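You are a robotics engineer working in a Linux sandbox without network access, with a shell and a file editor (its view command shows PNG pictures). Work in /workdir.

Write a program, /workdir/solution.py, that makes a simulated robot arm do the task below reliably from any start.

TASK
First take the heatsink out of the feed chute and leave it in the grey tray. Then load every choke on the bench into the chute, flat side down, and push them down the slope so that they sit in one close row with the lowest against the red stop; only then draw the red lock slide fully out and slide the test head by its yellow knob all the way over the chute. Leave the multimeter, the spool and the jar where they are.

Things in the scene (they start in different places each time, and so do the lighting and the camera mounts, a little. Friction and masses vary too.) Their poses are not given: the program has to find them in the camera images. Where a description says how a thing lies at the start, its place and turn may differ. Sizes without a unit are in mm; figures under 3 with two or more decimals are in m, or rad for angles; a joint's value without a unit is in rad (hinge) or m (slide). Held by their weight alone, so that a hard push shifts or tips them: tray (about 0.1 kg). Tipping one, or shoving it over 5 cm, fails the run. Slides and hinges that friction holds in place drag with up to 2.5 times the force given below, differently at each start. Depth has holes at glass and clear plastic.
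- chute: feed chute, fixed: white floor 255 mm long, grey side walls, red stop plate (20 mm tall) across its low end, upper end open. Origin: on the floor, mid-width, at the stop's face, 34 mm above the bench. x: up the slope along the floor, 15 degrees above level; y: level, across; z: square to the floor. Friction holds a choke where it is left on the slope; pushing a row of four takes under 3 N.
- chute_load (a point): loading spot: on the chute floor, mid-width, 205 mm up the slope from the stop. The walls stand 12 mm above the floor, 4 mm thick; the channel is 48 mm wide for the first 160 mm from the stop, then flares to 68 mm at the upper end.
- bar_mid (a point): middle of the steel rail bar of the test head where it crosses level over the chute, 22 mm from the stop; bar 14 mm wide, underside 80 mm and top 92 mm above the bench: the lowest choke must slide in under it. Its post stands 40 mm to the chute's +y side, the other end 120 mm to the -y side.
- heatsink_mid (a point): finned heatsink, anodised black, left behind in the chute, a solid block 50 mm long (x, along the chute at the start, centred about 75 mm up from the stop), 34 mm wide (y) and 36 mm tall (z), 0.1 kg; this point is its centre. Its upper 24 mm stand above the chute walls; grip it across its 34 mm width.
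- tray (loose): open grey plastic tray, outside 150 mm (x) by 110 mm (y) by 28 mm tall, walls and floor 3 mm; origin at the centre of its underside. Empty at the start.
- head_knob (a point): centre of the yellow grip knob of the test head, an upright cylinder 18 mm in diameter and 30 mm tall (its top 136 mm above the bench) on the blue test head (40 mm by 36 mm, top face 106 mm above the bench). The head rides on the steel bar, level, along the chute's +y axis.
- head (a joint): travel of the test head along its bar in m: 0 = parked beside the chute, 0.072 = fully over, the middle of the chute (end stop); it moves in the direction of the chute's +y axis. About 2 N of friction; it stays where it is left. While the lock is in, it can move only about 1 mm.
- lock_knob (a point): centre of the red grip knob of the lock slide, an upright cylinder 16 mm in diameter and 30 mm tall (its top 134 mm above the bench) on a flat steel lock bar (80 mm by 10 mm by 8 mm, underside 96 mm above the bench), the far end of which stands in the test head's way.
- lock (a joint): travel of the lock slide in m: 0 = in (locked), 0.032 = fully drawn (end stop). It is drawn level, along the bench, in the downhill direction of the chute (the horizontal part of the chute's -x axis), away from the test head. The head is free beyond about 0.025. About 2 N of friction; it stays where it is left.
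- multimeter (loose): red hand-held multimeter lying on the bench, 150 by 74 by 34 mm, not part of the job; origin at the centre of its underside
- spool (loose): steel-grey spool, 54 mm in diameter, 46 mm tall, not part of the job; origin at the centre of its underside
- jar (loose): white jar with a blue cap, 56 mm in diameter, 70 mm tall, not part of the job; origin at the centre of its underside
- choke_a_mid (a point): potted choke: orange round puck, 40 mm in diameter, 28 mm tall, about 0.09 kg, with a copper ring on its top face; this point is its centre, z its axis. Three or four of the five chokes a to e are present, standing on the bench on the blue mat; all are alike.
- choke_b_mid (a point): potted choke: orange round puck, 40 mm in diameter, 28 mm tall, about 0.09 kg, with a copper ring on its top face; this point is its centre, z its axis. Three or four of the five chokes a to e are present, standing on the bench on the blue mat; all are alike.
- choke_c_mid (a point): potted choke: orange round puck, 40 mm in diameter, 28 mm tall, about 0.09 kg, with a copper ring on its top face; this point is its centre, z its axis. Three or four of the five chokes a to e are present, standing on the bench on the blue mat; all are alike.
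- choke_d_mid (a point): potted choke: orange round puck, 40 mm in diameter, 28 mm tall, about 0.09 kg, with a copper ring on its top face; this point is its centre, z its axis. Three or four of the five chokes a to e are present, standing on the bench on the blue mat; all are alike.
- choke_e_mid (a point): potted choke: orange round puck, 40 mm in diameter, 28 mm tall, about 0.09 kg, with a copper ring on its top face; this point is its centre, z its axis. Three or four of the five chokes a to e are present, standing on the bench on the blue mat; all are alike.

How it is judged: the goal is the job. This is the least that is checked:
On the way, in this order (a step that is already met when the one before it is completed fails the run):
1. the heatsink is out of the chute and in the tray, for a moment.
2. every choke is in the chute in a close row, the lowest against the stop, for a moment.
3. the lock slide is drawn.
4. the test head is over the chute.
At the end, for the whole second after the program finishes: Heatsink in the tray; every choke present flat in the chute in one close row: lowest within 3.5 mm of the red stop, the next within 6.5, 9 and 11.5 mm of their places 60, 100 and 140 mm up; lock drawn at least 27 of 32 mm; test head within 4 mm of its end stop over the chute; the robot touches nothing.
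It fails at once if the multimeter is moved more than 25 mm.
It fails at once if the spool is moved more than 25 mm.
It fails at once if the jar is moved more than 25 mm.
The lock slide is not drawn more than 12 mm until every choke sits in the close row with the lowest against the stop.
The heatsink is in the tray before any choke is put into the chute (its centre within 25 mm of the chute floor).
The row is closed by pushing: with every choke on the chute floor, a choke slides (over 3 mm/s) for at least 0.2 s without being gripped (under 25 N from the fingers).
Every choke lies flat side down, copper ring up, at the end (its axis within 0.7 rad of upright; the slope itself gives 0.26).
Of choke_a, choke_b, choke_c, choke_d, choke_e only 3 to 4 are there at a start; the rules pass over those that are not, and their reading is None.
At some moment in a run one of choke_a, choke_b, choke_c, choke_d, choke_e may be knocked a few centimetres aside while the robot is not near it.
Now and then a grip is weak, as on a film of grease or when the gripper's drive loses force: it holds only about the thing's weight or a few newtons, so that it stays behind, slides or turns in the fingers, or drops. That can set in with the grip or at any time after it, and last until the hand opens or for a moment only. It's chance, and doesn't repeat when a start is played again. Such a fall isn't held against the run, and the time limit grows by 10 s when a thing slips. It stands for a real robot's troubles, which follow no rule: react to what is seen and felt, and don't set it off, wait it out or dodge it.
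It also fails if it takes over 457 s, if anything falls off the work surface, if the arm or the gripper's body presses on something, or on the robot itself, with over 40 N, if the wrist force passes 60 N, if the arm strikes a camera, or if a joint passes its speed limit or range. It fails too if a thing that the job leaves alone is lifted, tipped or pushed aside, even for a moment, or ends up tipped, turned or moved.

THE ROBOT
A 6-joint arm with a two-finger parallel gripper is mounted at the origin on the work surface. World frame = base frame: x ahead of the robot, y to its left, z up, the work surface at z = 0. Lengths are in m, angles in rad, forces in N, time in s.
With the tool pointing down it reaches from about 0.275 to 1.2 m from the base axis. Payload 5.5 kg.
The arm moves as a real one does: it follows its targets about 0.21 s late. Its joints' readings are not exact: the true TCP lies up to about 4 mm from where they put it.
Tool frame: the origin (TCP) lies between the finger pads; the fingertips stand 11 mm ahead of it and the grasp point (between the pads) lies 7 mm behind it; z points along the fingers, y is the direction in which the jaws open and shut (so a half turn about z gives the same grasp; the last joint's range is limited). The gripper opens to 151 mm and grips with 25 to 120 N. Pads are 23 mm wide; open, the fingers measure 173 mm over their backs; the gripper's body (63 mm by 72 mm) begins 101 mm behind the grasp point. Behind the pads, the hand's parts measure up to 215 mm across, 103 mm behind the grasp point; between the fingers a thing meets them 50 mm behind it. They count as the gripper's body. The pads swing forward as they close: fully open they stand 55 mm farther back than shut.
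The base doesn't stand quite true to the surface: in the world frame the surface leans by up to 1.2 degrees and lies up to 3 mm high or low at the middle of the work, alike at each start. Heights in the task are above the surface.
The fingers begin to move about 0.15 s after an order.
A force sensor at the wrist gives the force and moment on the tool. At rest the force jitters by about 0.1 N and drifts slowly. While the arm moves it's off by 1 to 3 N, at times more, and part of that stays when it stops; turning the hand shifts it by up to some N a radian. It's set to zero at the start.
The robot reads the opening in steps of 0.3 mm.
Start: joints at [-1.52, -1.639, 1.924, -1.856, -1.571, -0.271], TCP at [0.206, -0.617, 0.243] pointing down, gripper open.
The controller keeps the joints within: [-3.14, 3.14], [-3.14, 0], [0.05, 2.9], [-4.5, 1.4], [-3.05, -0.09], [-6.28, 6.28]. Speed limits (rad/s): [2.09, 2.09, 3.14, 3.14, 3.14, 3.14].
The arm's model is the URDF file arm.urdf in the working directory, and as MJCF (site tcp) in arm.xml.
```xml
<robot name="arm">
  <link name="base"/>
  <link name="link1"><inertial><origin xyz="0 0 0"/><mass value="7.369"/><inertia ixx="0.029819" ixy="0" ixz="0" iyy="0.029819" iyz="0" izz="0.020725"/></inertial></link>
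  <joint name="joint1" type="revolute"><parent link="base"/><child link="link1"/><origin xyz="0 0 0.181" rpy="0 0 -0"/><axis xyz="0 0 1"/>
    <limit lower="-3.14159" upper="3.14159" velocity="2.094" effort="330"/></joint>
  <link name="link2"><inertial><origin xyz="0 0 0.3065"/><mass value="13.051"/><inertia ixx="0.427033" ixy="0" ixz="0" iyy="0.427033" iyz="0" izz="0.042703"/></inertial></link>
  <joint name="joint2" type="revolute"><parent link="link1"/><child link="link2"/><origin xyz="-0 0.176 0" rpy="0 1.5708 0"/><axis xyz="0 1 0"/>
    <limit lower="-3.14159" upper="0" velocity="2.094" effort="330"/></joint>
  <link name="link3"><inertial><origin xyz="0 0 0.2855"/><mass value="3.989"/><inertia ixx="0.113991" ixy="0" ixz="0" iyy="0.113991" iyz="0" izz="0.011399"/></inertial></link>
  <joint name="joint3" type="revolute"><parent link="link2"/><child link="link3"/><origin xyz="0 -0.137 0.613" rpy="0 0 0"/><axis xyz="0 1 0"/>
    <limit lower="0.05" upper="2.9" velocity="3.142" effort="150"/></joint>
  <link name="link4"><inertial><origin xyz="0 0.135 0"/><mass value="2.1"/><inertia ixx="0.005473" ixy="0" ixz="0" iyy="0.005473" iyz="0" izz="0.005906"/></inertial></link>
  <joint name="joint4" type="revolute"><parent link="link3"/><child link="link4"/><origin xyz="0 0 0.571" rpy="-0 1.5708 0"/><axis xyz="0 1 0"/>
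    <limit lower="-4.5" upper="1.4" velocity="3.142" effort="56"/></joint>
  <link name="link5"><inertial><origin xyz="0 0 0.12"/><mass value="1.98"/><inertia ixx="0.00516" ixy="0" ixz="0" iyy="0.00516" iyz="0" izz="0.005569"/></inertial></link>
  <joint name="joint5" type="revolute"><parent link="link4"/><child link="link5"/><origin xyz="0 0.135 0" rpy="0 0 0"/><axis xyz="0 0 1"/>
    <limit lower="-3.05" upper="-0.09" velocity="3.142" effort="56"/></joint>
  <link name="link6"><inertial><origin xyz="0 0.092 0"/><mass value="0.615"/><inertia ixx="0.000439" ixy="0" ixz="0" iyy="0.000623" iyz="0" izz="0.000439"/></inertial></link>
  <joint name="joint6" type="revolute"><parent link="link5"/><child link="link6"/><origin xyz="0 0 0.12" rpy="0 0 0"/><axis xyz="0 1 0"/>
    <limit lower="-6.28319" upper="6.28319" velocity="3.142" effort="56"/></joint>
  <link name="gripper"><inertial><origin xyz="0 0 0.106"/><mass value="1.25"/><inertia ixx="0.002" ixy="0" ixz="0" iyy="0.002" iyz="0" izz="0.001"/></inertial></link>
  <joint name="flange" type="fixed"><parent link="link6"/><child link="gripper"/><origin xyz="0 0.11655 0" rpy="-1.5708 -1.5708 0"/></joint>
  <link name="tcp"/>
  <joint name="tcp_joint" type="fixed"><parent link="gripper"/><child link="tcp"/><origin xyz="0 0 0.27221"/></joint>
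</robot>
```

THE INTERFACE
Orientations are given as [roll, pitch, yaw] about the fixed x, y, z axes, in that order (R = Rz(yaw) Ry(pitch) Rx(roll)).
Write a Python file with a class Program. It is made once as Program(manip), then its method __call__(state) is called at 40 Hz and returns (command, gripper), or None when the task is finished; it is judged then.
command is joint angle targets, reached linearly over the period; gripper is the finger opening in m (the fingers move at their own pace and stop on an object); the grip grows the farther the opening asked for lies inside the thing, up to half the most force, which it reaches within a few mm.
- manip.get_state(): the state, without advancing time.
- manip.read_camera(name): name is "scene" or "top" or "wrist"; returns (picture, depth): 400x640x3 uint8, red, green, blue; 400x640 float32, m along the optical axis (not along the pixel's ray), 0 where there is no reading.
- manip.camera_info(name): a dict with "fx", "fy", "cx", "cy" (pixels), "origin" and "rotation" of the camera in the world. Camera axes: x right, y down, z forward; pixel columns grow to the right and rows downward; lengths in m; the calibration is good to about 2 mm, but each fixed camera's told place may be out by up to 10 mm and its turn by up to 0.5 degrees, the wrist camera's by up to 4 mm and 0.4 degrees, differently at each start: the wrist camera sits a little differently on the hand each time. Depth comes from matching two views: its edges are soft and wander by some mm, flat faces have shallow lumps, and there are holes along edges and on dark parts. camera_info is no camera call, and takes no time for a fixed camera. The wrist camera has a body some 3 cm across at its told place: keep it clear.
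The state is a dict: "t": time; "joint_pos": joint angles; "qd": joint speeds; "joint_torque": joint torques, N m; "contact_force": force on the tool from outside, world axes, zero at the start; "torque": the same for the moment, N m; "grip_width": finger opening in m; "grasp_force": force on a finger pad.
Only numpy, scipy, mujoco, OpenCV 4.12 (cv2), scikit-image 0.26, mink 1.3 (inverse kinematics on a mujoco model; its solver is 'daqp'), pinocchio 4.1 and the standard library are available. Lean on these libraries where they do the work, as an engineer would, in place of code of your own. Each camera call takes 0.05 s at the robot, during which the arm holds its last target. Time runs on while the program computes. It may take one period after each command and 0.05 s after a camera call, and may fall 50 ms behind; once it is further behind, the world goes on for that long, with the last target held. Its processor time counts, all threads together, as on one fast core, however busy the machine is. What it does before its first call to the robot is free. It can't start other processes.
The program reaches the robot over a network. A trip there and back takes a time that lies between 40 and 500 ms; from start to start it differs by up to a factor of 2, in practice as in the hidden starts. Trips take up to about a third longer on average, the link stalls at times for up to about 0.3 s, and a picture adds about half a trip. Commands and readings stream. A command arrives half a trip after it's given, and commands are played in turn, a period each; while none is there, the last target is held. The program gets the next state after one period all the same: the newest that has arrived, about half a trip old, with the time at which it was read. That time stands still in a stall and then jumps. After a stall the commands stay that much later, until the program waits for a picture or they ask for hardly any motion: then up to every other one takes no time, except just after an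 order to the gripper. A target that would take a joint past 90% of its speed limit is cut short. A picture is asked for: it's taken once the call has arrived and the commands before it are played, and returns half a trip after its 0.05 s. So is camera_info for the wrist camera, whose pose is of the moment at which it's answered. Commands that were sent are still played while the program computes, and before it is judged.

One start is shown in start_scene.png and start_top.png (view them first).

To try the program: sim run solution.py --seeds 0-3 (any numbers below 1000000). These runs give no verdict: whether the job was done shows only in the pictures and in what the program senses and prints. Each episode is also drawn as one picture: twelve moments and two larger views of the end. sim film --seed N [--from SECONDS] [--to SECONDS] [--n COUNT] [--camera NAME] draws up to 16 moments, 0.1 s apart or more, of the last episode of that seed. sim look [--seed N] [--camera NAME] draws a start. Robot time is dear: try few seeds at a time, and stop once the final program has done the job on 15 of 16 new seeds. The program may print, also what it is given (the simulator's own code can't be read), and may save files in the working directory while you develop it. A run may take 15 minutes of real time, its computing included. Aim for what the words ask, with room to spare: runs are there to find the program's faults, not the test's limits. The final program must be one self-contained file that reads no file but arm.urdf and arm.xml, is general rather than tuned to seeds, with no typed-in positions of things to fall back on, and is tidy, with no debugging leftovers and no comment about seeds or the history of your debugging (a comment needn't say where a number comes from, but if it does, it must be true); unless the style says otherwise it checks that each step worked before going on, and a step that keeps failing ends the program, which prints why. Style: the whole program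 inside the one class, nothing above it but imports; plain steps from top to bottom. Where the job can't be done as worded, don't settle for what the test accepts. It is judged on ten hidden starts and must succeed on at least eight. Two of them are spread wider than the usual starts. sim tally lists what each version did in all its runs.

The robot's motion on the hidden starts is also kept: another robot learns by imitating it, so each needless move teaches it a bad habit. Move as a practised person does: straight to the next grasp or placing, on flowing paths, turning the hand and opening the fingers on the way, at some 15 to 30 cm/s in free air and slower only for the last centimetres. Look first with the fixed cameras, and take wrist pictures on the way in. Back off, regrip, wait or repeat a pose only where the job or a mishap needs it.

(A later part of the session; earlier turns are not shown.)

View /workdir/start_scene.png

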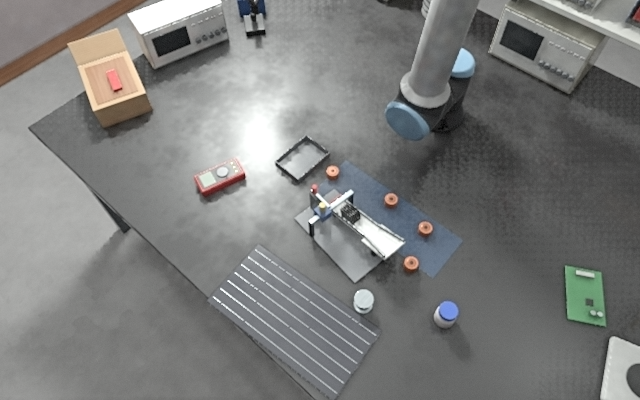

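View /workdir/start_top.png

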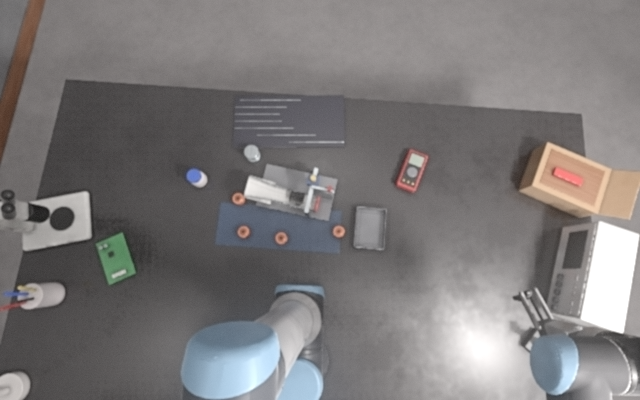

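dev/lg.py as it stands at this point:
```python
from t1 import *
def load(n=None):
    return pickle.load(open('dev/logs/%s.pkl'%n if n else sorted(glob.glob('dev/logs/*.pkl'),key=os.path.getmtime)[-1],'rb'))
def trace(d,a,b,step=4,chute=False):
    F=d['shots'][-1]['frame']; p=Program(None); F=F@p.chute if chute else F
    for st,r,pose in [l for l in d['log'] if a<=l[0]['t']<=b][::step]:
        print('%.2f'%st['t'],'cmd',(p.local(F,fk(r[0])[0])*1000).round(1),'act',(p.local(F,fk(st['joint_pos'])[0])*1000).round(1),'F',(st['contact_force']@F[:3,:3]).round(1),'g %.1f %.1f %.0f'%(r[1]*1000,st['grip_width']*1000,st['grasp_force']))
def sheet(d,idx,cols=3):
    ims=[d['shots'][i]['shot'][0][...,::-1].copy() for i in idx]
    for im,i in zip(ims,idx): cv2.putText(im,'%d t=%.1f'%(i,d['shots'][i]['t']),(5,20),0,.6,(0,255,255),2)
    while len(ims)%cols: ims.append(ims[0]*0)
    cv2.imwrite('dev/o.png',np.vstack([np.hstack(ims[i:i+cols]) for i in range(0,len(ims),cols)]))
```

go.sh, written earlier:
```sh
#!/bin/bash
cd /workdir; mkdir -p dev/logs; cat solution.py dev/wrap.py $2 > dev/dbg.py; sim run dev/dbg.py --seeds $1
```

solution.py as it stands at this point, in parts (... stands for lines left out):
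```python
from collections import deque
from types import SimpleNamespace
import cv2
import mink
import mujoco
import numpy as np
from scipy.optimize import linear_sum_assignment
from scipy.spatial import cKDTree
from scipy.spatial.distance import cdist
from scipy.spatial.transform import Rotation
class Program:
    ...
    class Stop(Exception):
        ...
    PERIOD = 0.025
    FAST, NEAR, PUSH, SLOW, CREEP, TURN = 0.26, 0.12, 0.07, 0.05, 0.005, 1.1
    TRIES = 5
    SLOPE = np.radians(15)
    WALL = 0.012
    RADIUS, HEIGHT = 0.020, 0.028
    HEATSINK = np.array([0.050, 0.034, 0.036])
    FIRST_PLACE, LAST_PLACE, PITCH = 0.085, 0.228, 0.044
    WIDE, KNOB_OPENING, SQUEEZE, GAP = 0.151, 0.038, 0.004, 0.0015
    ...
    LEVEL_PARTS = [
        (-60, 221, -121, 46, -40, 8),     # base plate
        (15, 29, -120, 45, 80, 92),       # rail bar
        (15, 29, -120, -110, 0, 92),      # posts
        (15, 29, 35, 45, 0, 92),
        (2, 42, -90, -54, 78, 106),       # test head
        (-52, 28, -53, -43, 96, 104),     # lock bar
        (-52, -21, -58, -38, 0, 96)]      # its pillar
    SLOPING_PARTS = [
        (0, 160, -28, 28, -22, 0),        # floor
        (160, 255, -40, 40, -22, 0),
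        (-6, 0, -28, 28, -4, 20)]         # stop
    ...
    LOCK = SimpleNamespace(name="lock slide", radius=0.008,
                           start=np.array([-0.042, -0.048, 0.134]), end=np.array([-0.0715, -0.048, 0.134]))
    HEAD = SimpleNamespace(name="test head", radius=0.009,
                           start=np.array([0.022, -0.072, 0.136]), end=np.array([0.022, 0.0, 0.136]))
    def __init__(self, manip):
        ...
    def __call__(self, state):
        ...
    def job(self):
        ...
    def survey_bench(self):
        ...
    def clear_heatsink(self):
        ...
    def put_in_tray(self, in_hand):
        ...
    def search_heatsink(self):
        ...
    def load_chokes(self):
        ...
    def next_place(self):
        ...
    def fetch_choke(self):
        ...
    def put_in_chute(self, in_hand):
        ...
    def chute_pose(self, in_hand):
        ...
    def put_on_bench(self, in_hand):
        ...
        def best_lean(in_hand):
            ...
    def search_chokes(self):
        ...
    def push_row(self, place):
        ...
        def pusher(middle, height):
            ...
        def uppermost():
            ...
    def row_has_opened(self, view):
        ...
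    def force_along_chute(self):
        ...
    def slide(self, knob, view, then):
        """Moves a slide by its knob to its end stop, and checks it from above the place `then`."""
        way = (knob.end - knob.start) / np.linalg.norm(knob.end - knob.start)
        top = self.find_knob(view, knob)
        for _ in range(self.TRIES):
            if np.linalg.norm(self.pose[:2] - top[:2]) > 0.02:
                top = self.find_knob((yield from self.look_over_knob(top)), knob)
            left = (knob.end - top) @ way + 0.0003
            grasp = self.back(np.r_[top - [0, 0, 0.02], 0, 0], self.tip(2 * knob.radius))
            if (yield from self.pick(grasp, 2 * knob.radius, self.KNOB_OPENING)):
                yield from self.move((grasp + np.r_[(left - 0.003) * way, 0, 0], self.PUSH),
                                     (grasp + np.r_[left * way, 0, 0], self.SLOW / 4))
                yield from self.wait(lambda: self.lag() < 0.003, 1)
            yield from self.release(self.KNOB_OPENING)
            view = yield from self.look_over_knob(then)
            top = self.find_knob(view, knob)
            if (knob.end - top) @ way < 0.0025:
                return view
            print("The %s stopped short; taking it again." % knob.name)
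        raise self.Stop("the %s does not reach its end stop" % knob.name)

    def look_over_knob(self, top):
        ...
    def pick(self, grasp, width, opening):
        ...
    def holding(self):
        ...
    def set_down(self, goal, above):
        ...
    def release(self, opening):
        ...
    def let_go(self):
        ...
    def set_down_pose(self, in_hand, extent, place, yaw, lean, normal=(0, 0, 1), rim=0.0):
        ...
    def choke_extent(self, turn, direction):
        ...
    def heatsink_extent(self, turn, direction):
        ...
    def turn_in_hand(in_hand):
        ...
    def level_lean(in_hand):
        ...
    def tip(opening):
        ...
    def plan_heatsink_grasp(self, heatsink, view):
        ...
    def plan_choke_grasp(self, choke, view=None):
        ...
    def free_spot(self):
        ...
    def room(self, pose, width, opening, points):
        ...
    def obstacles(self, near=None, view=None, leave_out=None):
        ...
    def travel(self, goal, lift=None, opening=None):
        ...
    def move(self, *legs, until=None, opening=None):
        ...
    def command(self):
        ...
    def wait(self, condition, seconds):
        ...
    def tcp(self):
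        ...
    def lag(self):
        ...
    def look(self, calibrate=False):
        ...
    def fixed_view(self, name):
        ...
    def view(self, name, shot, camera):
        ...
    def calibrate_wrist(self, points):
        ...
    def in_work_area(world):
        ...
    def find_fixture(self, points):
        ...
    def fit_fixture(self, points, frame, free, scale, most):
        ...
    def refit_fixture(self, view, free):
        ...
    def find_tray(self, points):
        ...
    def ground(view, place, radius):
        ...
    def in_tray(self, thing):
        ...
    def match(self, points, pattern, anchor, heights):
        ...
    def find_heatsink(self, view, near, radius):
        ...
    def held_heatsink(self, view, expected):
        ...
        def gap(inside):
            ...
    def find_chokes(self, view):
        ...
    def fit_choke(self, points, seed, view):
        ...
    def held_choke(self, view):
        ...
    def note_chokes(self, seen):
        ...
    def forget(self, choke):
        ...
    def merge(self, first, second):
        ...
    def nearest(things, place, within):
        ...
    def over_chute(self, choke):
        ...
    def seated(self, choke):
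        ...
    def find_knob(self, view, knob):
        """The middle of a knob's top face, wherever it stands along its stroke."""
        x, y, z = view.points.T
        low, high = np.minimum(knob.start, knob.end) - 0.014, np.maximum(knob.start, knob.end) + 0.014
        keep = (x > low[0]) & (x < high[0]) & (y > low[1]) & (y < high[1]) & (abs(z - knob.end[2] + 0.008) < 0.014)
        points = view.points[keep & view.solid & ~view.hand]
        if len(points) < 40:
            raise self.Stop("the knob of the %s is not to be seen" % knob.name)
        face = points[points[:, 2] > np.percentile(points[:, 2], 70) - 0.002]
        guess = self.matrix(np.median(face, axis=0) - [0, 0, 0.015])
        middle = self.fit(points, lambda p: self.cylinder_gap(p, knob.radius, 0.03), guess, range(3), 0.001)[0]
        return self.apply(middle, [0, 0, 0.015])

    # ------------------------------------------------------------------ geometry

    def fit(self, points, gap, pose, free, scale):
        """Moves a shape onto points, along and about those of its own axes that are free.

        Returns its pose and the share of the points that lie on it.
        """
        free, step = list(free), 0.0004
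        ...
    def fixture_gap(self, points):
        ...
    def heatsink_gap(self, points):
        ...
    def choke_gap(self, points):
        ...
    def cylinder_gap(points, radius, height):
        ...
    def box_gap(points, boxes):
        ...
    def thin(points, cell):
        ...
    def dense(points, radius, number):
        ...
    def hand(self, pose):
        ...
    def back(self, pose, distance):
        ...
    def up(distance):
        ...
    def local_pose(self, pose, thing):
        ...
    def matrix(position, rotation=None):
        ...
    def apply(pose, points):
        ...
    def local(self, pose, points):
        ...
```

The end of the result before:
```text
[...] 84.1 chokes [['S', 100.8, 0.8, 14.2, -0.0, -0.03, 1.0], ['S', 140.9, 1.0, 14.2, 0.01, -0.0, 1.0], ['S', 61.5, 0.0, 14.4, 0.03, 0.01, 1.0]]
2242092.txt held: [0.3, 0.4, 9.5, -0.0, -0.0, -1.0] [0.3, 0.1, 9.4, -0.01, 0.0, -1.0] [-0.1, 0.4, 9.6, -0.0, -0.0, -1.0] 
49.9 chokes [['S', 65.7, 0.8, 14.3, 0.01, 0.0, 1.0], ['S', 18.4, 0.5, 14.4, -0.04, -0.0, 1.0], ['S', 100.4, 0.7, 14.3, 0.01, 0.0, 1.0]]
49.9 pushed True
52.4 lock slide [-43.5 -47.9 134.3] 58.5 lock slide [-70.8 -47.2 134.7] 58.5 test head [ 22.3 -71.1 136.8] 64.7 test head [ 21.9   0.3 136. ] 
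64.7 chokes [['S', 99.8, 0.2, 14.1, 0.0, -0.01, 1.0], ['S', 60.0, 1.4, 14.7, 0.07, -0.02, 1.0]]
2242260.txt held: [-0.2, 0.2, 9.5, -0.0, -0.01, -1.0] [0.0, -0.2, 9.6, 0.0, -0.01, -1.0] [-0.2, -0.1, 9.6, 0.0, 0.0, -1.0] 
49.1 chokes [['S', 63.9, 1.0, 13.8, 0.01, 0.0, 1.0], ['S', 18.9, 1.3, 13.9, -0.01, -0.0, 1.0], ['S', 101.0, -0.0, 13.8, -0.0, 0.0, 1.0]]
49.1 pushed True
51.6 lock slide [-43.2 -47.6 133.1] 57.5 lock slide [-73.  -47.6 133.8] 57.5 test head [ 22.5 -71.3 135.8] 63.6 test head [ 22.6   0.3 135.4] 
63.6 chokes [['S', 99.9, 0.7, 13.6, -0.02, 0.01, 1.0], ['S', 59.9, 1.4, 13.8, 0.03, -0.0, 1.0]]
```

```bash
cd /workdir; cat > /tmp/e1.py <<'E'
exec(open('/tmp/e.py').read())
between("        face = points[points[:, 2] > np.percentile(points[:, 2], 70)","\n    # ------------------------------------------------------------------ geometry",'''        return points[points[:, 2] > np.percentile(points[:, 2], 75) - 0.0015].mean(axis=0)
''')
save()
E
python /tmp/e1.py; cd dev; cat >> lg.py <<'E'
def replay(d,i):
    s=d['shots'][i]; p=Program(None); p.__dict__.update(d['attrs']); p.frame=s['frame']; p.state=s['st']; p.pose=s['pose']; p.arm.update(s['st']['joint_pos']); p.loose=[];p.row=[]
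    from collections import deque
    p.recent=deque([p.arm.q]*17,17)
    class F:
        def read_camera(_,n): return s['shot']
        def get_state(_): return s['st']
    p.manip=F(); return p,(drain(p.look()) if s['name']=='wrist' else p.fixed_view(s['name']))
E
python -c "
from lg import *
for n in (2240727,2240837,2240884,2241001,2242092,2242260):
    d=load(n); o=[]
    for i,k in ((-3,'LOCK'),(-2,'LOCK'),(-2,'HEAD'),(-1,'HEAD')):
        p,v=replay(d,i); o+=list(p.find_knob(v,getattr(p,k))*1000)
    print(np.round(o,1))
    for a,b in ((d['shots'][-3]['t'],d['shots'][-2]['t']),(d['shots'][-2]['t'],d['shots'][-1]['t'])):
        F=np.array([l[0]['contact_force']@p.frame[:3,:3] for l in d['log'] if a<l[0]['t']<b]); F-=F[0]; print('   ',F.min(0).round(1),F.max(0).round(1))
"
```

```text
[-41.2 -48.5 133.8 -71.3 -49.3 134.3  21.2 -71.9 136.3  20.8  -0.4 135.6]
    [-2.6 -6.5 -7.7] [5.3 0.9 8.2]
    [ -2.4 -10.2  -9.5] [1.4 3.1 9.6]
[-42.  -46.4 134.6 -72.3 -47.4 134.8  21.3 -70.1 136.9  21.3   0.3 136.4]
    [-2.  -1.2 -4.6] [ 4.2  5.4 10.9]
    [ -0.8  -5.  -10.3] [ 2.4  4.4 10.6]
[-42.6 -48.4 133.6 -71.3 -48.6 134.   21.5 -71.5 136.2  21.2   0.1 135.5]
    [ -2.3 -11.5  -5.1] [6.7 0.7 6. ]
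    [ -2.3 -10.3 -10.6] [1.  3.4 9.6]
[-41.5 -47.7 133.9 -71.8 -48.5 134.2  21.1 -71.2 136.3  21.6   0.1 136. ]
    [-1.9 -1.1 -1.4] [5.3 3.  7.9]
    [ -0.4  -3.5 -10.8] [1.6 2.6 8.2]
[-44.5 -48.5 134.3 -71.7 -48.7 134.8  21.3 -71.4 136.8  21.1   0.2 136. ]
    [ -2.1 -17.   -4.2] [5.2 0.6 4.4]
    [ -3.  -12.2 -18.4] [ 2.2  3.6 10. ]
[-43.9 -47.7 133.1 -71.6 -48.3 133.8  21.2 -71.7 135.9  21.5   0.3 135.4]
    [-2.1 -3.  -5.5] [5.3 2.1 6.5]
    [ -0.3  -5.5 -10.7] [1.8 3.5 8.7]
```

```bash
cd /workdir; sed -i 's/@ way + 0.0003/@ way + 0.001/' solution.py; cat > dev/inj_drop.py <<'E'

_B2=Program
class Program(_B2):
    def __init__(s,m):
        super().__init__(m); s._n=0; s._was=None; s._t=0; s._rng=np.random.default_rng(int(_tm.time()*1000)%100000); s._at=None
    def __call__(s,st):
        r=super().__call__(st)
        if r is None: return r
        if s.held is not None and s.held is not s._was:
            s._was=s.held; s._n+=1; s._t=0
            s._at=int(s._rng.uniform(15,75)) if s._n in (1,4,6) and s.held.width>0.03 else None
        s._t+=1
        if s._at and s._at<=s._t<s._at+12:
            if s._t==s._at: s.say('INJECT drop',s.pose.round(3))
            return r[0],0.05
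        return r
E
cat > dev/inj_flip.py <<'E'

_B2=Program
class Program(_B2):
    _turns=0
    def find_chokes(s,v):
        r=super().find_chokes(v)
        if s._turns<2 and v.close: r=[c@np.diag([1.,-1,-1,1]) if np.linalg.norm(c[:2,3]-s.pose[:2])<0.075 and (c[2,2]>0.9 or s._turns==1) else c for c in r]
        return r
    def put_on_bench(s,h):
        s.say('bench',_ch(h)); r=yield from super().put_on_bench(h); s._turns+=1; return r
E
dev/go.sh 8 dev/inj_flip.py; cut -c1-250 $(ls -t dev/logs/*.txt | head -1);  dev/go.sh 9,10,11 dev/inj_drop.py | grep -v drawn; for f in $(ls -t dev/logs/*.txt | head -3|tac); do echo $f; grep -v "refit\|lock\|head" $f| cut -c1-230; done
```

```text
seed 8: ran (150.01 s, 1.74 s of it while the program computed)
  peaks (forces smoothed over 0.04 s; joint_speed as a share of its limit): {'wrist_N': 26.64, 'joint_speed': 0.46}
  printed:
    A choke slipped; looking for it.
    Done: heatsink in the tray, 3 chokes in a row, test head over.
    /workdir/dev/logs/2245926
seed 8 drawn, picture: /workdir/pics/film_26_8.png
1 run
1.6 chokes [[211.3, 171.1, 15.9, 0.0, 0.0, 1.0], [139.8, 112.8, 15.0, 0.0, 0.0, 1.0], [17.9, 170.5, 13.2, 0.0, 0.0, 1.0]]
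1.6 chokes [[144.7, 106.6, 17.3, 0.0, 0.0, 1.0], [218.6, 164.1, 16.4, 0.0, 0.0, 1.0], [20.9, 162.3, 11.9, 0.0, 0.0, 1.0]]
6.1 refit [9.8, 17.3, -0.5, 1.1, -0.6, -0.4]
6.1 hs [68.3, -0.3, 69.5, -0.1, -15.0, 0.5]
8.5 pick [ 0.068 -0.     0.082  0.008  0.   ] (np.float64(0.034), np.float64(0.056)) True 0.0322 36.5
11.9 heldhs [0.0, -0.0, 12.2, 179.9, 15.0, 180.0] [-0.3, 0.0, 11.6, 179.9, 15.1, 180.0]
13.9 set_down [-0.215  0.144  0.031  0.008 -0.263] True
16.7 chokes [[16.0, 166.7, 12.1, 0.01, 0.0, 1.0]]
19.9 chokes [[17.7, 166.3, 15.0, -0.04, 0.0, 1.0], [209.8, 171.0, 11.3, 1.0, -0.04, 0.08], [191.3, 110.5, 15.4, -0.01, -0.05, 1.0]]
24.5 chokes [[12.9, 165.1, 13.2, 0.01, 0.0, 1.0]]
28.9 pick [0.01  0.165 0.016 0.    0.785] (0.04, 0.06) True 0.0382 26.5
28.9 bench [0.0, 0.0, 4.5, 0.71, -0.0, 0.7]
33.5 chokes [[-10.2, 167.2, 83.9, 0.96, -0.28, 0.03]]
33.5 held [-4.0, 0.1, 7.8, -0.69, 0.0, -0.73]
35.7 set_down [-0.008  0.166  0.029 -0.289 -0.813] True
39.1 chokes [[-11.7, 170.6, 19.2, 0.95, -0.3, -0.0], [186.4, 112.5, 12.7, 0.0, 0.01, 1.0], [208.9, 170.1, 12.5, 0.0, 0.0, 1.0]]
42.5 chokes [[207.8, 167.8, 11.0, 0.01, 0.01, 1.0], [184.9, 110.2, 11.5, 0.01, 0.02, 1.0], [-12.9, 169.6, 17.6, 0.96, -0.29, 0.02]]
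47.1 chokes [[191.1, 112.3, 14.8, -0.02, -0.01, 1.0], [213.0, 169.8, 15.0, -0.01, -0.01, 1.0]]
49.3 pick [0.188 0.112 0.018 0.    0.785] (0.04, 0.05) True 0.0392 15.5
49.3 bench [0.0, 0.0, 4.5, 0.7, 0.01, 0.72]
54.1 chokes [[102.3, 138.3, 99.8, 1.0, -0.03, -0.01], [-11.7, 168.4, 19.2, 0.95, -0.3, 0.01]]
54.1 held [0.8, 0.2, 5.6, 0.7, 0.01, 0.71]
56.6 set_down [ 0.108  0.138  0.025 -0.018 -0.791] True
59.9 chokes [[104.8, 140.4, 17.6, 1.0, -0.03, -0.0], [210.3, 168.9, 12.1, -0.0, 0.01, 1.0]]
62.1 pick [0.21  0.169 0.021 0.    0.   ] (0.04, 0.06) True 0.0382 28.6
64.9 refit [0.0, -0.4, 0.2, 0.0, 0.0, -0.0]
64.9 chokes [[67.9, 0.8, 128.3, -0.25, 0.01, 0.97], [-8.5, 170.9, 19.3, 0.96, -0.28, -0.02], [107.3, 141.8, 19.5, 1.0, -0.03, -0.0]]
64.9 held [0.0, 0.3, 9.6, -0.0, 0.01, -1.0]
67.3 set_down [ 0.076 -0.     0.08   0.     0.266] True
71.0 chokes [['S', 81.6, -2.2, 15.6, 0.0, 0.01, 1.0], [104.3, 139.1, 19.1, 1.0, -0.01, 0.01], [-11.7, 168.4, 19.4, 0.95, -0.31, 0.0]]
73.2 pick [ 0.107  0.139  0.022 -0.013 -0.785] (0.04, 0.06) True 0.0382 30.7
73.2 bench [0.0, 0.0, 4.5, -0.7, 0.0, -0.72]
77.4 chokes [['S', 82.3, 0.9, 12.7, 0.01, -0.01, 1.0], [-9.9, 171.9, 17.3, -0.96, 0.28, 0.01], [106.2, 143.3, 17.7, 1.0, -0.01, 0.0]]
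80.5 chokes [['S', 81.6, -2.1, 15.7, 0.01, 0.02, 1.0], [104.2, 139.5, 18.9, 1.0, -0.03, 0.01], [-11.8, 168.2, 19.4, 0.96, -0.29, 0.0]]
82.7 pick [ 0.107  0.139  0.022 -0.029 -0.785] (0.04, 0.06) True 0.0386 23.8
82.7 bench [0.0, 0.0, 4.5, -0.7, 0.0, -0.71]
87.4 chokes [[-7.4, 169.6, 18.5, 0.96, -0.26, 0.01], ['S', 85.9, -0.8, 13.6, -0.02, -0.0, 1.0], [107.2, 138.2, 99.4, -0.07, 0.0, 1.0]]
87.4 held [-2.1, 0.3, 7.3, -0.65, -0.0, -0.76]
89.9 set_down [ 0.097  0.138  0.02  -0.018  0.705] True
92.9 chokes [['S', 82.8, -0.5, 12.8, -0.0, -0.01, 1.0], [-9.7, 170.3, 17.7, -0.96, 0.29, 0.01], [100.9, 139.1, 12.3, 0.01, 0.0, 1.0]]
95.1 pick [0.101 0.139 0.021 0.    0.   ] (0.04, 0.06) True 0.0382 28.6
97.6 refit [0.0, 0.0, 0.0, 0.0, 0.0, -0.0]
97.6 chokes [[-9.1, 171.1, 19.4, -0.96, 0.27, 0.01], [107.5, 0.6, 119.5, -0.26, -0.0, 0.97], ['S', 84.3, 0.7, 14.2, 0.0, -0.01, 1.0]]
97.6 held [-0.0, 0.6, 9.6, -0.0, -0.0, -1.0]
99.6 set_down [ 0.117 -0.001  0.091  0.     0.266] True
102.6 chokes [[-6.0, 169.2, 19.6, 0.96, -0.28, 0.01]]
107.2 chokes [['S', 81.9, -2.3, 14.6, 0.03, 0.01, 1.0], ['S', 125.9, -3.0, 14.7, -0.03, 0.01, 1.0], [-10.7, 168.2, 18.6, 0.96, -0.28, 0.02]]
109.4 pick [-0.008  0.167  0.022 -0.289 -0.785] (0.04, 0.06) True 0.0376 39.3
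109.4 bench [-0.0, 0.0, 4.5, -0.69, 0.0, -0.72]
114.0 chokes [[-9.9, 167.2, 89.2, -0.0, 0.0, 1.0], ['S', 88.5, -0.9, 14.7, 0.01, 0.0, 1.0]]
114.0 held [-0.7, 0.2, 4.9, -0.69, 0.0, -0.72]
116.3 set_down [-0.015  0.168  0.018 -0.289  0.765] True
119.4 chokes [['S', 127.2, -1.4, 12.4, -0.0, 0.0, 1.0], ['S', 83.7, -0.8, 12.3, -0.0, -0.0, 1.0], [-13.6, 169.6, 12.0, -0.01, 0.0, 1.0]]
121.4 pick [-0.014  0.17   0.021  0.     0.   ] (0.04, 0.06) True 0.0382 26.4
124.3 refit [0.0, 0.1, -0.0, 0.0, 0.0, -0.0]
124.3 chokes [[152.7, 0.1, 132.1, -0.25, 0.0, 0.97], ['S', 84.5, 0.4, 14.4, 0.02, -0.0, 1.0], ['S', 127.6, -0.0, 14.1, -0.0, -0.01, 1.0]]
124.3 held [-0.1, 0.2, 9.7, -0.01, 0.0, -1.0]
126.3 set_down [ 0.159 -0.     0.103  0.     0.268] True
126.3 push None
128.5 refit [0.0, -0.0, -0.0, 0.0, 0.0, -0.0]
128.5 chokes [['S', 84.3, 0.2, 14.3, 0.0, 0.01, 1.0], ['S', 126.9, -1.0, 14.3, 0.01, -0.0, 1.0], ['S', 170.6, 0.5, 14.2, -0.0, -0.0, 1.0]]
133.4 chokes [['S', 64.4, -0.4, 14.3, 0.02, 0.01, 1.0], ['S', 18.4, -0.5, 14.5, -0.05, -0.0, 1.0], ['S', 100.4, 0.8, 14.4, 0.01, -0.01, 1.0]]
133.4 pushed True
136.0 lock slide [-44.2 -47.9 134.4]
137.8 pick [-0.044 -0.048  0.125  0.     0.   ] (0.016, 0.038) True 0.0142 18.7
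142.1 lock slide [-72.  -48.6 134.8]
142.1 test head [ 21.  -71.1 136.8]
143.9 pick [ 0.021 -0.071  0.127  0.     0.   ] (0.018, 0.038) True 0.0164 18.8
148.3 test head [ 21.1   0.  136. ]
148.3 chokes [['S', 100.0, 1.3, 14.0, 0.0, 0.01, 1.0], ['S', 61.3, -0.6, 14.8, 0.07, -0.01, 1.0]]
seed 9: ran (132.1 s, 1.48 s of it while the program computed)
  peaks (forces smoothed over 0.04 s; joint_speed as a share of its limit): {'wrist_N': 25.76, 'joint_speed': 0.38}
  printed:
    /workdir/dev/dbg.py:171: UserWarning: Gimbal lock detected. Setting third angle to zero since it is not possible to uniquely determine all angles.
      heatsink = self.find_heatsink(view, place, 0.35)
    /workdir/dev/dbg.py:178: UserWarning: Gimbal lock detected. Setting third angle to zero since it is not possible to uniquely determine all angles.
      heatsink = self.find_heatsink(view, heatsink[:3, 3], 0.06)
    /workdir/dev/dbg.py:157: UserWarning: Gimbal lock detected. Setting third angle to zero since it is not possible to uniquely determine all angles.
      in_hand = self.held_heatsink(view, in_hand)
    The heatsink slipped; looking for it.
    A choke slipped; looking for it.
    A choke slipped; looking for it.
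    A choke slipped; looking for it.
    Done: heatsink in the tray, 3 chokes in a row, test head over.
    /workdir/dev/logs/2248630
seed 10: ran (114.95 s, 0.92 s of it while the program computed)
  peaks (forces smoothed over 0.04 s; joint_speed as a share of its limit): {'wrist_N': 25.7, 'joint_speed': 0.31}
  printed:
    The heatsink slipped; looking for it.
    A choke slipped; looking for it.
    A choke slipped; looking for it.
    Done: heatsink in the tray, 3 chokes in a row, test head over.
    /workdir/dev/logs/2248336
seed 11: stopped at 26.11 s: the force at the wrist passed 60 N (26.11 s, 0.16 s of it while the program computed)
  peaks (forces smoothed over 0.04 s; joint_speed as a share of its limit): {'wrist_N': 60.36, 'joint_speed': 0.36}
  printed:
    The heatsink slipped; looking for it.
3 run
dev/logs/2245926.txt
1.6 chokes [[211.3, 171.1, 15.9, 0.0, 0.0, 1.0], [139.8, 112.8, 15.0, 0.0, 0.0, 1.0], [17.9, 170.5, 13.2, 0.0, 0.0, 1.0]]
1.6 chokes [[144.7, 106.6, 17.3, 0.0, 0.0, 1.0], [218.6, 164.1, 16.4, 0.0, 0.0, 1.0], [20.9, 162.3, 11.9, 0.0, 0.0, 1.0]]
6.1 hs [68.3, -0.3, 69.5, -0.1, -15.0, 0.5]
8.5 pick [ 0.068 -0.     0.082  0.008  0.   ] (np.float64(0.034), np.float64(0.056)) True 0.0322 36.5
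11.9 heldhs [0.0, -0.0, 12.2, 179.9, 15.0, 180.0] [-0.3, 0.0, 11.6, 179.9, 15.1, 180.0]
13.9 set_down [-0.215  0.144  0.031  0.008 -0.263] True
16.7 chokes [[16.0, 166.7, 12.1, 0.01, 0.0, 1.0]]
19.9 chokes [[17.7, 166.3, 15.0, -0.04, 0.0, 1.0], [209.8, 171.0, 11.3, 1.0, -0.04, 0.08], [191.3, 110.5, 15.4, -0.01, -0.05, 1.0]]
24.5 chokes [[12.9, 165.1, 13.2, 0.01, 0.0, 1.0]]
28.9 pick [0.01  0.165 0.016 0.    0.785] (0.04, 0.06) True 0.0382 26.5
28.9 bench [0.0, 0.0, 4.5, 0.71, -0.0, 0.7]
33.5 chokes [[-10.2, 167.2, 83.9, 0.96, -0.28, 0.03]]
33.5 held [-4.0, 0.1, 7.8, -0.69, 0.0, -0.73]
35.7 set_down [-0.008  0.166  0.029 -0.289 -0.813] True
39.1 chokes [[-11.7, 170.6, 19.2, 0.95, -0.3, -0.0], [186.4, 112.5, 12.7, 0.0, 0.01, 1.0], [208.9, 170.1, 12.5, 0.0, 0.0, 1.0]]
42.5 chokes [[207.8, 167.8, 11.0, 0.01, 0.01, 1.0], [184.9, 110.2, 11.5, 0.01, 0.02, 1.0], [-12.9, 169.6, 17.6, 0.96, -0.29, 0.02]]
47.1 chokes [[191.1, 112.3, 14.8, -0.02, -0.01, 1.0], [213.0, 169.8, 15.0, -0.01, -0.01, 1.0]]
49.3 pick [0.188 0.112 0.018 0.    0.785] (0.04, 0.05) True 0.0392 15.5
49.3 bench [0.0, 0.0, 4.5, 0.7, 0.01, 0.72]
54.1 chokes [[102.3, 138.3, 99.8, 1.0, -0.03, -0.01], [-11.7, 168.4, 19.2, 0.95, -0.3, 0.01]]
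54.1 held [0.8, 0.2, 5.6, 0.7, 0.01, 0.71]
56.6 set_down [ 0.108  0.138  0.025 -0.018 -0.791] True
59.9 chokes [[104.8, 140.4, 17.6, 1.0, -0.03, -0.0], [210.3, 168.9, 12.1, -0.0, 0.01, 1.0]]
62.1 pick [0.21  0.169 0.021 0.    0.   ] (0.04, 0.06) True 0.0382 28.6
64.9 chokes [[67.9, 0.8, 128.3, -0.25, 0.01, 0.97], [-8.5, 170.9, 19.3, 0.96, -0.28, -0.02], [107.3, 141.8, 19.5, 1.0, -0.03, -0.0]]
64.9 held [0.0, 0.3, 9.6, -0.0, 0.01, -1.0]
67.3 set_down [ 0.076 -0.     0.08   0.     0.266] True
71.0 chokes [['S', 81.6, -2.2, 15.6, 0.0, 0.01, 1.0], [104.3, 139.1, 19.1, 1.0, -0.01, 0.01], [-11.7, 168.4, 19.4, 0.95, -0.31, 0.0]]
73.2 pick [ 0.107  0.139  0.022 -0.013 -0.785] (0.04, 0.06) True 0.0382 30.7
73.2 bench [0.0, 0.0, 4.5, -0.7, 0.0, -0.72]
77.4 chokes [['S', 82.3, 0.9, 12.7, 0.01, -0.01, 1.0], [-9.9, 171.9, 17.3, -0.96, 0.28, 0.01], [106.2, 143.3, 17.7, 1.0, -0.01, 0.0]]
80.5 chokes [['S', 81.6, -2.1, 15.7, 0.01, 0.02, 1.0], [104.2, 139.5, 18.9, 1.0, -0.03, 0.01], [-11.8, 168.2, 19.4, 0.96, -0.29, 0.0]]
82.7 pick [ 0.107  0.139  0.022 -0.029 -0.785] (0.04, 0.06) True 0.0386 23.8
82.7 bench [0.0, 0.0, 4.5, -0.7, 0.0, -0.71]
87.4 chokes [[-7.4, 169.6, 18.5, 0.96, -0.26, 0.01], ['S', 85.9, -0.8, 13.6, -0.02, -0.0, 1.0], [107.2, 138.2, 99.4, -0.07, 0.0, 1.0]]
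87.4 held [-2.1, 0.3, 7.3, -0.65, -0.0, -0.76]
89.9 set_down [ 0.097  0.138  0.02  -0.018  0.705] True
92.9 chokes [['S', 82.8, -0.5, 12.8, -0.0, -0.01, 1.0], [-9.7, 170.3, 17.7, -0.96, 0.29, 0.01], [100.9, 139.1, 12.3, 0.01, 0.0, 1.0]]
95.1 pick [0.101 0.139 0.021 0.    0.   ] (0.04, 0.06) True 0.0382 28.6
97.6 chokes [[-9.1, 171.1, 19.4, -0.96, 0.27, 0.01], [107.5, 0.6, 119.5, -0.26, -0.0, 0.97], ['S', 84.3, 0.7, 14.2, 0.0, -0.01, 1.0]]
97.6 held [-0.0, 0.6, 9.6, -0.0, -0.0, -1.0]
99.6 set_down [ 0.117 -0.001  0.091  0.     0.266] True
102.6 chokes [[-6.0, 169.2, 19.6, 0.96, -0.28, 0.01]]
107.2 chokes [['S', 81.9, -2.3, 14.6, 0.03, 0.01, 1.0], ['S', 125.9, -3.0, 14.7, -0.03, 0.01, 1.0], [-10.7, 168.2, 18.6, 0.96, -0.28, 0.02]]
109.4 pick [-0.008  0.167  0.022 -0.289 -0.785] (0.04, 0.06) True 0.0376 39.3
109.4 bench [-0.0, 0.0, 4.5, -0.69, 0.0, -0.72]
114.0 chokes [[-9.9, 167.2, 89.2, -0.0, 0.0, 1.0], ['S', 88.5, -0.9, 14.7, 0.01, 0.0, 1.0]]
114.0 held [-0.7, 0.2, 4.9, -0.69, 0.0, -0.72]
116.3 set_down [-0.015  0.168  0.018 -0.289  0.765] True
119.4 chokes [['S', 127.2, -1.4, 12.4, -0.0, 0.0, 1.0], ['S', 83.7, -0.8, 12.3, -0.0, -0.0, 1.0], [-13.6, 169.6, 12.0, -0.01, 0.0, 1.0]]
121.4 pick [-0.014  0.17   0.021  0.     0.   ] (0.04, 0.06) True 0.0382 26.4
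124.3 chokes [[152.7, 0.1, 132.1, -0.25, 0.0, 0.97], ['S', 84.5, 0.4, 14.4, 0.02, -0.0, 1.0], ['S', 127.6, -0.0, 14.1, -0.0, -0.01, 1.0]]
124.3 held [-0.1, 0.2, 9.7, -0.01, 0.0, -1.0]
126.3 set_down [ 0.159 -0.     0.103  0.     0.268] True
126.3 push None
128.5 chokes [['S', 84.3, 0.2, 14.3, 0.0, 0.01, 1.0], ['S', 126.9, -1.0, 14.3, 0.01, -0.0, 1.0], ['S', 170.6, 0.5, 14.2, -0.0, -0.0, 1.0]]
133.4 chokes [['S', 64.4, -0.4, 14.3, 0.02, 0.01, 1.0], ['S', 18.4, -0.5, 14.5, -0.05, -0.0, 1.0], ['S', 100.4, 0.8, 14.4, 0.01, -0.01, 1.0]]
133.4 pushed True
137.8 pick [-0.044 -0.048  0.125  0.     0.   ] (0.016, 0.038) True 0.0142 18.7
143.9 pick [ 0.021 -0.071  0.127  0.     0.   ] (0.018, 0.038) True 0.0164 18.8
148.3 chokes [['S', 100.0, 1.3, 14.0, 0.0, 0.01, 1.0], ['S', 61.3, -0.6, 14.8, 0.07, -0.01, 1.0]]
dev/logs/2248336.txt
1.2 chokes [[380.6, 345.5, 18.8, 0.0, 0.0, 1.0], [171.2, 135.1, 15.9, 0.0, 0.0, 1.0], [315.2, 320.0, 19.0, 0.0, 0.0, 1.0]]
1.2 chokes [[388.1, 339.5, 19.4, 0.0, 0.0, 1.0], [173.3, 130.2, 17.9, 0.0, 0.0, 1.0], [319.9, 314.3, 19.6, 0.0, 0.0, 1.0]]
5.3 hs [67.9, -3.1, 69.4, -0.1, -15.0, 0.3]
7.6 pick [ 0.068 -0.003  0.082  0.004  0.   ] (np.float64(0.034), np.float64(0.056)) True 0.0325 30.1
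9.2 INJECT drop [-0.036  0.075  0.193  0.002 -0.057]
10.8 hs [68.2, -3.0, 69.7, -0.4, 15.0, 178.4]
12.9 hs [67.8, -2.5, 69.6, -0.1, -15.0, 0.5]
14.9 pick [ 0.068 -0.003  0.082  0.008  0.   ] (np.float64(0.034), np.float64(0.056)) True 0.0329 23.0
17.9 heldhs [0.0, -0.0, 12.2, 179.9, 15.0, 180.0] [1.2, -0.0, 16.3, 179.9, 15.5, 180.0]
19.7 set_down [-0.157  0.165  0.036  0.008 -0.271] True
22.6 chokes [[170.3, 132.1, 14.1, -0.0, 0.01, 1.0], [316.4, 316.9, 13.9, -0.0, 0.01, 1.0], [386.7, 312.9, 13.9, -0.02, 0.0, 1.0]]
24.6 pick [0.17  0.132 0.023 0.    0.   ] (0.04, 0.06) True 0.0382 25.8
27.0 chokes [[68.0, -0.4, 127.0, -0.26, 0.0, 0.97], [317.4, 317.5, 15.3, -0.03, -0.0, 1.0], [387.7, 313.4, 15.4, -0.02, -0.01, 1.0]]
27.0 held [-0.1, -0.1, 9.8, 0.0, 0.0, -1.0]
29.1 set_down [0.075 0.    0.08  0.    0.259] True
32.4 chokes [[315.2, 316.0, 14.0, 0.0, 0.01, 1.0], [385.9, 311.1, 13.7, 0.0, 0.01, 1.0]]
34.3 pick [0.315 0.316 0.023 0.    0.   ] (0.04, 0.06) True 0.0386 21.5
34.9 INJECT drop [0.256 0.226 0.077 0.    0.076]
38.3 chokes [['S', 81.9, -0.3, 14.8, -0.0, -0.01, 1.0], [386.2, 312.5, 14.6, 0.0, 0.01, 1.0]]
38.3 chokes [[391.5, 309.8, 17.6, 0.0, 0.0, 1.0], [284.9, 259.0, 17.9, 0.0, 0.0, 1.0], ['S', 89.6, -3.0, 11.7, 0.26, 0.0, 0.97]]
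41.4 chokes [[279.7, 259.7, 14.1, 0.0, -0.0, 1.0]]
43.3 pick [0.28  0.26  0.023 0.    0.   ] (0.04, 0.06) True 0.0382 26.0
46.2 chokes [[107.8, 0.0, 120.9, -0.26, 0.0, 0.97], ['S', 83.5, -0.1, 14.1, 0.01, -0.01, 1.0], [387.3, 313.0, 15.1, -0.01, -0.01, 1.0]]
46.2 held [-0.3, 0.1, 9.7, -0.0, 0.0, -1.0]
48.0 set_down [ 0.116 -0.     0.091  0.     0.263] True
51.3 chokes [[385.7, 310.9, 14.2, 0.0, -0.0, 1.0]]
53.2 pick [0.386 0.311 0.023 0.    0.   ] (0.04, 0.06) True 0.0382 25.8
54.6 INJECT drop [0.2   0.067 0.156 0.    0.207]
56.4 chokes [['S', 83.6, -0.0, 14.2, 0.02, -0.01, 1.0], ['S', 126.3, -0.3, 14.1, 0.0, 0.01, 1.0]]
56.4 held None
59.0 chokes [['S', 85.0, 0.9, 14.9, 0.02, -0.01, 1.0], ['S', 124.7, 0.4, 14.7, -0.0, 0.01, 1.0], [296.6, 82.6, 14.0, -0.02, 0.01, -1.0]]
61.9 chokes [[296.5, 79.2, 16.1, -0.01, 0.01, -1.0], [117.5, -3.8, 83.7, 0.22, -0.0, -0.97]]
63.8 pick [ 0.3    0.079  0.019  0.    -0.785] (0.04, 0.06) True 0.0382 29.8
68.2 chokes [[313.2, 137.9, 101.0, 1.0, 0.08, 0.0]]
68.2 held [-0.3, -0.2, 5.3, -0.7, -0.0, 0.71]
70.5 set_down [0.308 0.138 0.025 0.085 0.789] True
75.1 chokes [[310.0, 135.5, 21.6, 1.0, 0.09, -0.01], [117.8, -3.9, 83.9, -0.26, -0.02, 0.97]]
77.0 pick [ 0.313  0.136  0.025  0.094 -0.785] (0.04, 0.06) True 0.0382 30.0
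81.5 chokes [[313.1, 138.2, 101.4, -0.01, -0.01, 1.0]]
81.5 held [-0.6, 0.1, 5.0, -0.71, -0.01, -0.7]
83.8 set_down [0.308 0.138 0.019 0.085 0.79 ] True
86.7 chokes [[309.1, 136.9, 14.6, 0.02, -0.0, 1.0]]
88.6 pick [0.309 0.137 0.023 0.    0.   ] (0.04, 0.06) True 0.0382 27.9
91.2 chokes [[148.9, -0.1, 132.0, -0.27, 0.01, 0.96], ['S', 84.0, 0.1, 14.2, 0.01, -0.01, 1.0], ['S', 125.9, 0.2, 14.1, -0.01, 0.01, 1.0]]
91.2 held [-0.8, -0.2, 9.8, -0.01, 0.01, -1.0]
93.1 set_down [0.157 0.    0.102 0.    0.274] True
93.1 push None
95.0 chokes [['S', 85.6, 0.1, 14.3, 0.01, -0.01, 1.0], ['S', 129.4, -0.3, 14.2, 0.01, 0.0, 1.0], ['S', 169.2, 0.0, 14.2, 0.01, 0.0, 1.0]]
99.9 chokes [['S', 65.2, -1.9, 14.1, 0.02, -0.01, 1.0], ['S', 19.6, 0.2, 14.2, -0.02, -0.0, 1.0], ['S', 100.5, -0.0, 14.1, -0.0, -0.0, 1.0]]
99.9 pushed True
103.9 pick [-0.043 -0.048  0.124  0.     0.   ] (0.016, 0.038) True 0.0133 33.2
109.4 pick [ 0.021 -0.071  0.126  0.     0.   ] (0.018, 0.038) True 0.0161 22.3
113.4 chokes [['S', 100.0, -0.2, 14.0, 0.0, -0.0, 1.0], ['S', 65.4, 1.8, 14.2, 0.06, 0.0, 1.0]]
dev/logs/2248630.txt
1.4 chokes [[-0.9, 124.3, 15.4, 0.0, 0.0, 1.0], [36.6, 183.0, 15.3, 0.0, 0.0, 1.0], [80.8, 131.0, 14.9, 0.0, 0.0, 1.0]]
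1.4 chokes [[45.7, 175.7, 13.9, 0.0, 0.0, 1.0], [7.1, 122.7, 12.1, 0.0, 0.0, 1.0], [91.6, 122.6, 14.0, 0.0, 0.0, 1.0]]
6.1 hs [67.8, 4.0, 69.3, -0.2, -15.0, 0.6]
8.4 pick [0.068 0.004 0.081 0.01  0.   ] (np.float64(0.034), np.float64(0.056)) True 0.0325 33.8
9.4 INJECT drop [-0.084  0.013  0.149  0.01  -0.125]
11.8 heldhs [0.0, -0.0, 12.2, 179.8, 15.0, 180.0] None
14.6 hs [-88.2, 2.5, 23.2, -30.1, 90.0, 0.0]
17.0 hs [-89.9, 1.5, 24.0, -28.5, 90.0, 0.0]
20.0 pick [-0.09   0.002  0.043 -1.074  0.   ] (np.float64(0.036), np.float64(0.057999999999999996)) True 0.0351 21.7
22.9 heldhs [0.0, 0.0, 18.9, -90.0, -90.0, 0.0] [-0.1, 0.0, 19.3, -90.0, -89.8, -0.0]
24.8 set_down [-0.253  0.023  0.046 -1.074  0.003] True
27.7 chokes [[1.8, 123.9, 12.8, 0.0, 0.0, 1.0], [83.0, 126.6, 12.9, -0.0, -0.0, 1.0]]
29.8 pick [0.002 0.124 0.022 0.    0.   ] (0.04, 0.06) True 0.0382 26.2
32.4 chokes [[68.4, 0.1, 122.7, -0.24, -0.01, 0.97], [38.3, 181.5, 14.3, -0.01, -0.02, 1.0], [82.9, 126.7, 14.4, 0.0, -0.01, 1.0]]
32.4 held [0.3, -0.0, 13.1, -0.03, -0.01, -1.0]
34.5 set_down [0.075 0.    0.084 0.    0.29 ] True
37.1 chokes [['S', 82.6, 0.1, 13.4, 0.01, 0.01, 1.0], [38.2, 181.1, 13.4, -0.0, -0.0, 1.0], [82.5, 126.2, 13.4, 0.0, -0.0, 1.0]]
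39.1 pick [0.083 0.126 0.022 0.    0.   ] (0.04, 0.06) True 0.0382 28.5
39.8 INJECT drop [0.102 0.031 0.136 0.    0.198]
41.6 chokes [['S', 83.5, 0.9, 14.2, -0.01, 0.0, 1.0], [68.1, 225.7, 14.4, -0.01, -0.0, 1.0], [108.3, 66.6, 18.8, 0.11, 0.21, 0.97]]
41.6 held None
44.5 chokes [['S', 81.8, 1.6, 14.7, 0.02, 0.01, 1.0], [66.4, 226.3, 14.6, 0.01, -0.01, 1.0], [104.9, 67.3, 18.3, 0.02, 0.22, 0.98]]
47.1 chokes [['S', 82.8, 0.4, 12.2, 0.0, -0.01, 1.0], [106.4, 65.8, 16.2, -0.0, 0.21, 0.98], [68.5, 225.3, 12.4, -0.0, 0.0, 1.0]]
49.2 pick [0.068 0.225 0.021 0.    0.   ] (0.04, 0.06) True 0.0382 28.4
52.8 chokes [['S', 81.4, 0.9, 14.2, 0.01, -0.01, 1.0], [66.9, 223.0, 14.0, 0.02, 0.01, 1.0], [104.9, 67.3, 17.8, 0.0, 0.21, 0.98]]
55.3 chokes [['S', 82.8, 0.5, 12.1, -0.0, -0.01, 1.0], [68.9, 222.2, 12.4, -0.0, 0.02, 1.0], [106.5, 66.1, 16.1, -0.0, 0.21, 0.98]]
57.3 pick [0.069 0.222 0.021 0.    0.   ] (0.04, 0.06) True 0.0382 28.4
58.7 INJECT drop [0.105 0.    0.129 0.    0.257]
60.0 chokes [['S', 83.2, 0.8, 14.2, -0.0, 0.0, 1.0], [118.9, -3.1, 86.0, 0.97, -0.06, 0.25], [106.7, 66.6, 18.2, -0.01, 0.22, 0.98]]
60.0 held None
63.0 chokes [['S', 81.6, 0.7, 14.8, 0.0, 0.0, 1.0], [117.5, -4.3, 86.1, 0.97, -0.07, 0.25], [105.2, 67.5, 18.4, 0.01, 0.2, 0.98]]
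65.9 chokes [[117.6, -6.7, 88.6, 0.96, -0.08, 0.26], ['S', 82.1, -1.4, 17.2, 0.01, -0.0, 1.0], [103.9, 65.1, 20.4, -0.01, 0.22, 0.98]]
69.0 chokes [['S', 81.7, 0.8, 14.7, -0.0, -0.0, 1.0], [118.0, -4.8, 86.2, 0.96, -0.11, 0.26], [105.4, 66.8, 18.3, -0.01, 0.22, 0.98]]
71.4 pick [ 0.117 -0.005  0.091 -0.115  0.18 ] (0.04, 0.06) True 0.0382 28.0
74.0 chokes [['S', 82.1, -0.1, 13.3, -0.0, 0.01, 1.0], [132.7, 166.7, 60.4, 0.97, -0.25, -0.0], [105.8, 65.0, 17.3, 0.0, 0.2, 0.98]]
74.0 held [-0.6, 0.3, 5.5, -1.0, 0.02, -0.08]
75.9 set_down [ 0.132  0.166  0.027 -0.265 -0.078] True
78.8 chokes [[132.7, 166.9, 19.1, 0.97, -0.24, -0.01], [106.0, 65.0, 17.3, -0.02, 0.21, 0.98], ['S', 82.3, 0.1, 13.1, 0.03, 0.01, 1.0]]
80.8 pick [ 0.106  0.067  0.026 -1.466  0.18 ] (0.04, 0.06) True 0.0382 26.0
84.1 chokes [[109.0, -0.1, 121.0, -0.26, 0.01, 0.96], ['S', 83.1, 0.9, 14.1, -0.0, 0.0, 1.0], [132.1, 167.4, 19.6, 0.97, -0.24, -0.02]]
84.1 held [-0.5, -0.1, 9.4, 0.04, 0.01, -1.0]
86.2 set_down [0.116 0.    0.091 0.    0.224] True
89.8 chokes [['S', 125.0, -2.1, 16.3, 0.02, 0.01, 1.0], ['S', 82.5, -1.7, 16.4, 0.01, 0.01, 1.0], [131.2, 165.2, 21.1, 0.97, -0.25, 0.01]]
92.0 pick [ 0.134  0.164  0.024 -0.252 -0.785] (0.04, 0.06) True 0.0386 23.5
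96.6 chokes [['S', 84.9, 0.6, 13.4, -0.01, 0.0, 1.0], ['S', 127.5, 0.3, 13.6, -0.0, -0.01, 1.0], [133.2, 167.1, 99.5, 0.01, -0.0, 1.0]]
96.6 held [-1.0, 0.2, 5.0, -0.7, -0.0, -0.71]
99.1 set_down [0.128 0.165 0.019 0.235 0.779] True
102.1 chokes [['S', 124.8, -0.4, 13.4, 0.0, -0.01, 1.0], ['S', 82.2, 0.2, 13.5, 0.02, 0.0, 1.0], [128.7, 166.7, 13.3, 0.01, 0.0, 1.0]]
104.2 pick [0.129 0.167 0.022 0.    0.   ] (0.04, 0.06) True 0.0382 28.3
106.8 chokes [['S', 82.5, 1.3, 14.2, -0.01, 0.01, 1.0], [151.6, 0.0, 131.6, -0.26, -0.0, 0.97], ['S', 125.6, -0.0, 14.2, -0.0, -0.0, 1.0]]
106.8 held [-0.7, 0.1, 9.8, -0.0, -0.0, -1.0]
108.9 set_down [ 0.157 -0.     0.102  0.     0.266] True
108.9 push None
111.0 chokes [['S', 85.3, 0.0, 14.4, 0.02, 0.01, 1.0], ['S', 128.9, 0.2, 14.4, 0.02, -0.01, 1.0], ['S', 169.3, 0.3, 14.4, 0.0, 0.0, 1.0]]
116.0 chokes [['S', 65.3, 0.7, 13.9, 0.02, -0.0, 1.0], ['S', 17.8, 1.1, 14.1, -0.03, 0.01, 1.0], ['S', 101.6, -0.4, 14.0, 0.02, 0.0, 1.0]]
116.0 pushed True
120.3 pick [-0.045 -0.048  0.124  0.     0.   ] (0.016, 0.038) True 0.0142 22.2
126.2 pick [ 0.021 -0.072  0.126  0.     0.   ] (0.018, 0.038) True 0.0164 18.4
130.5 chokes [['S', 100.1, 0.4, 13.5, -0.01, -0.01, 1.0], ['S', 60.8, -0.0, 14.1, 0.04, 0.01, 1.0]]
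```

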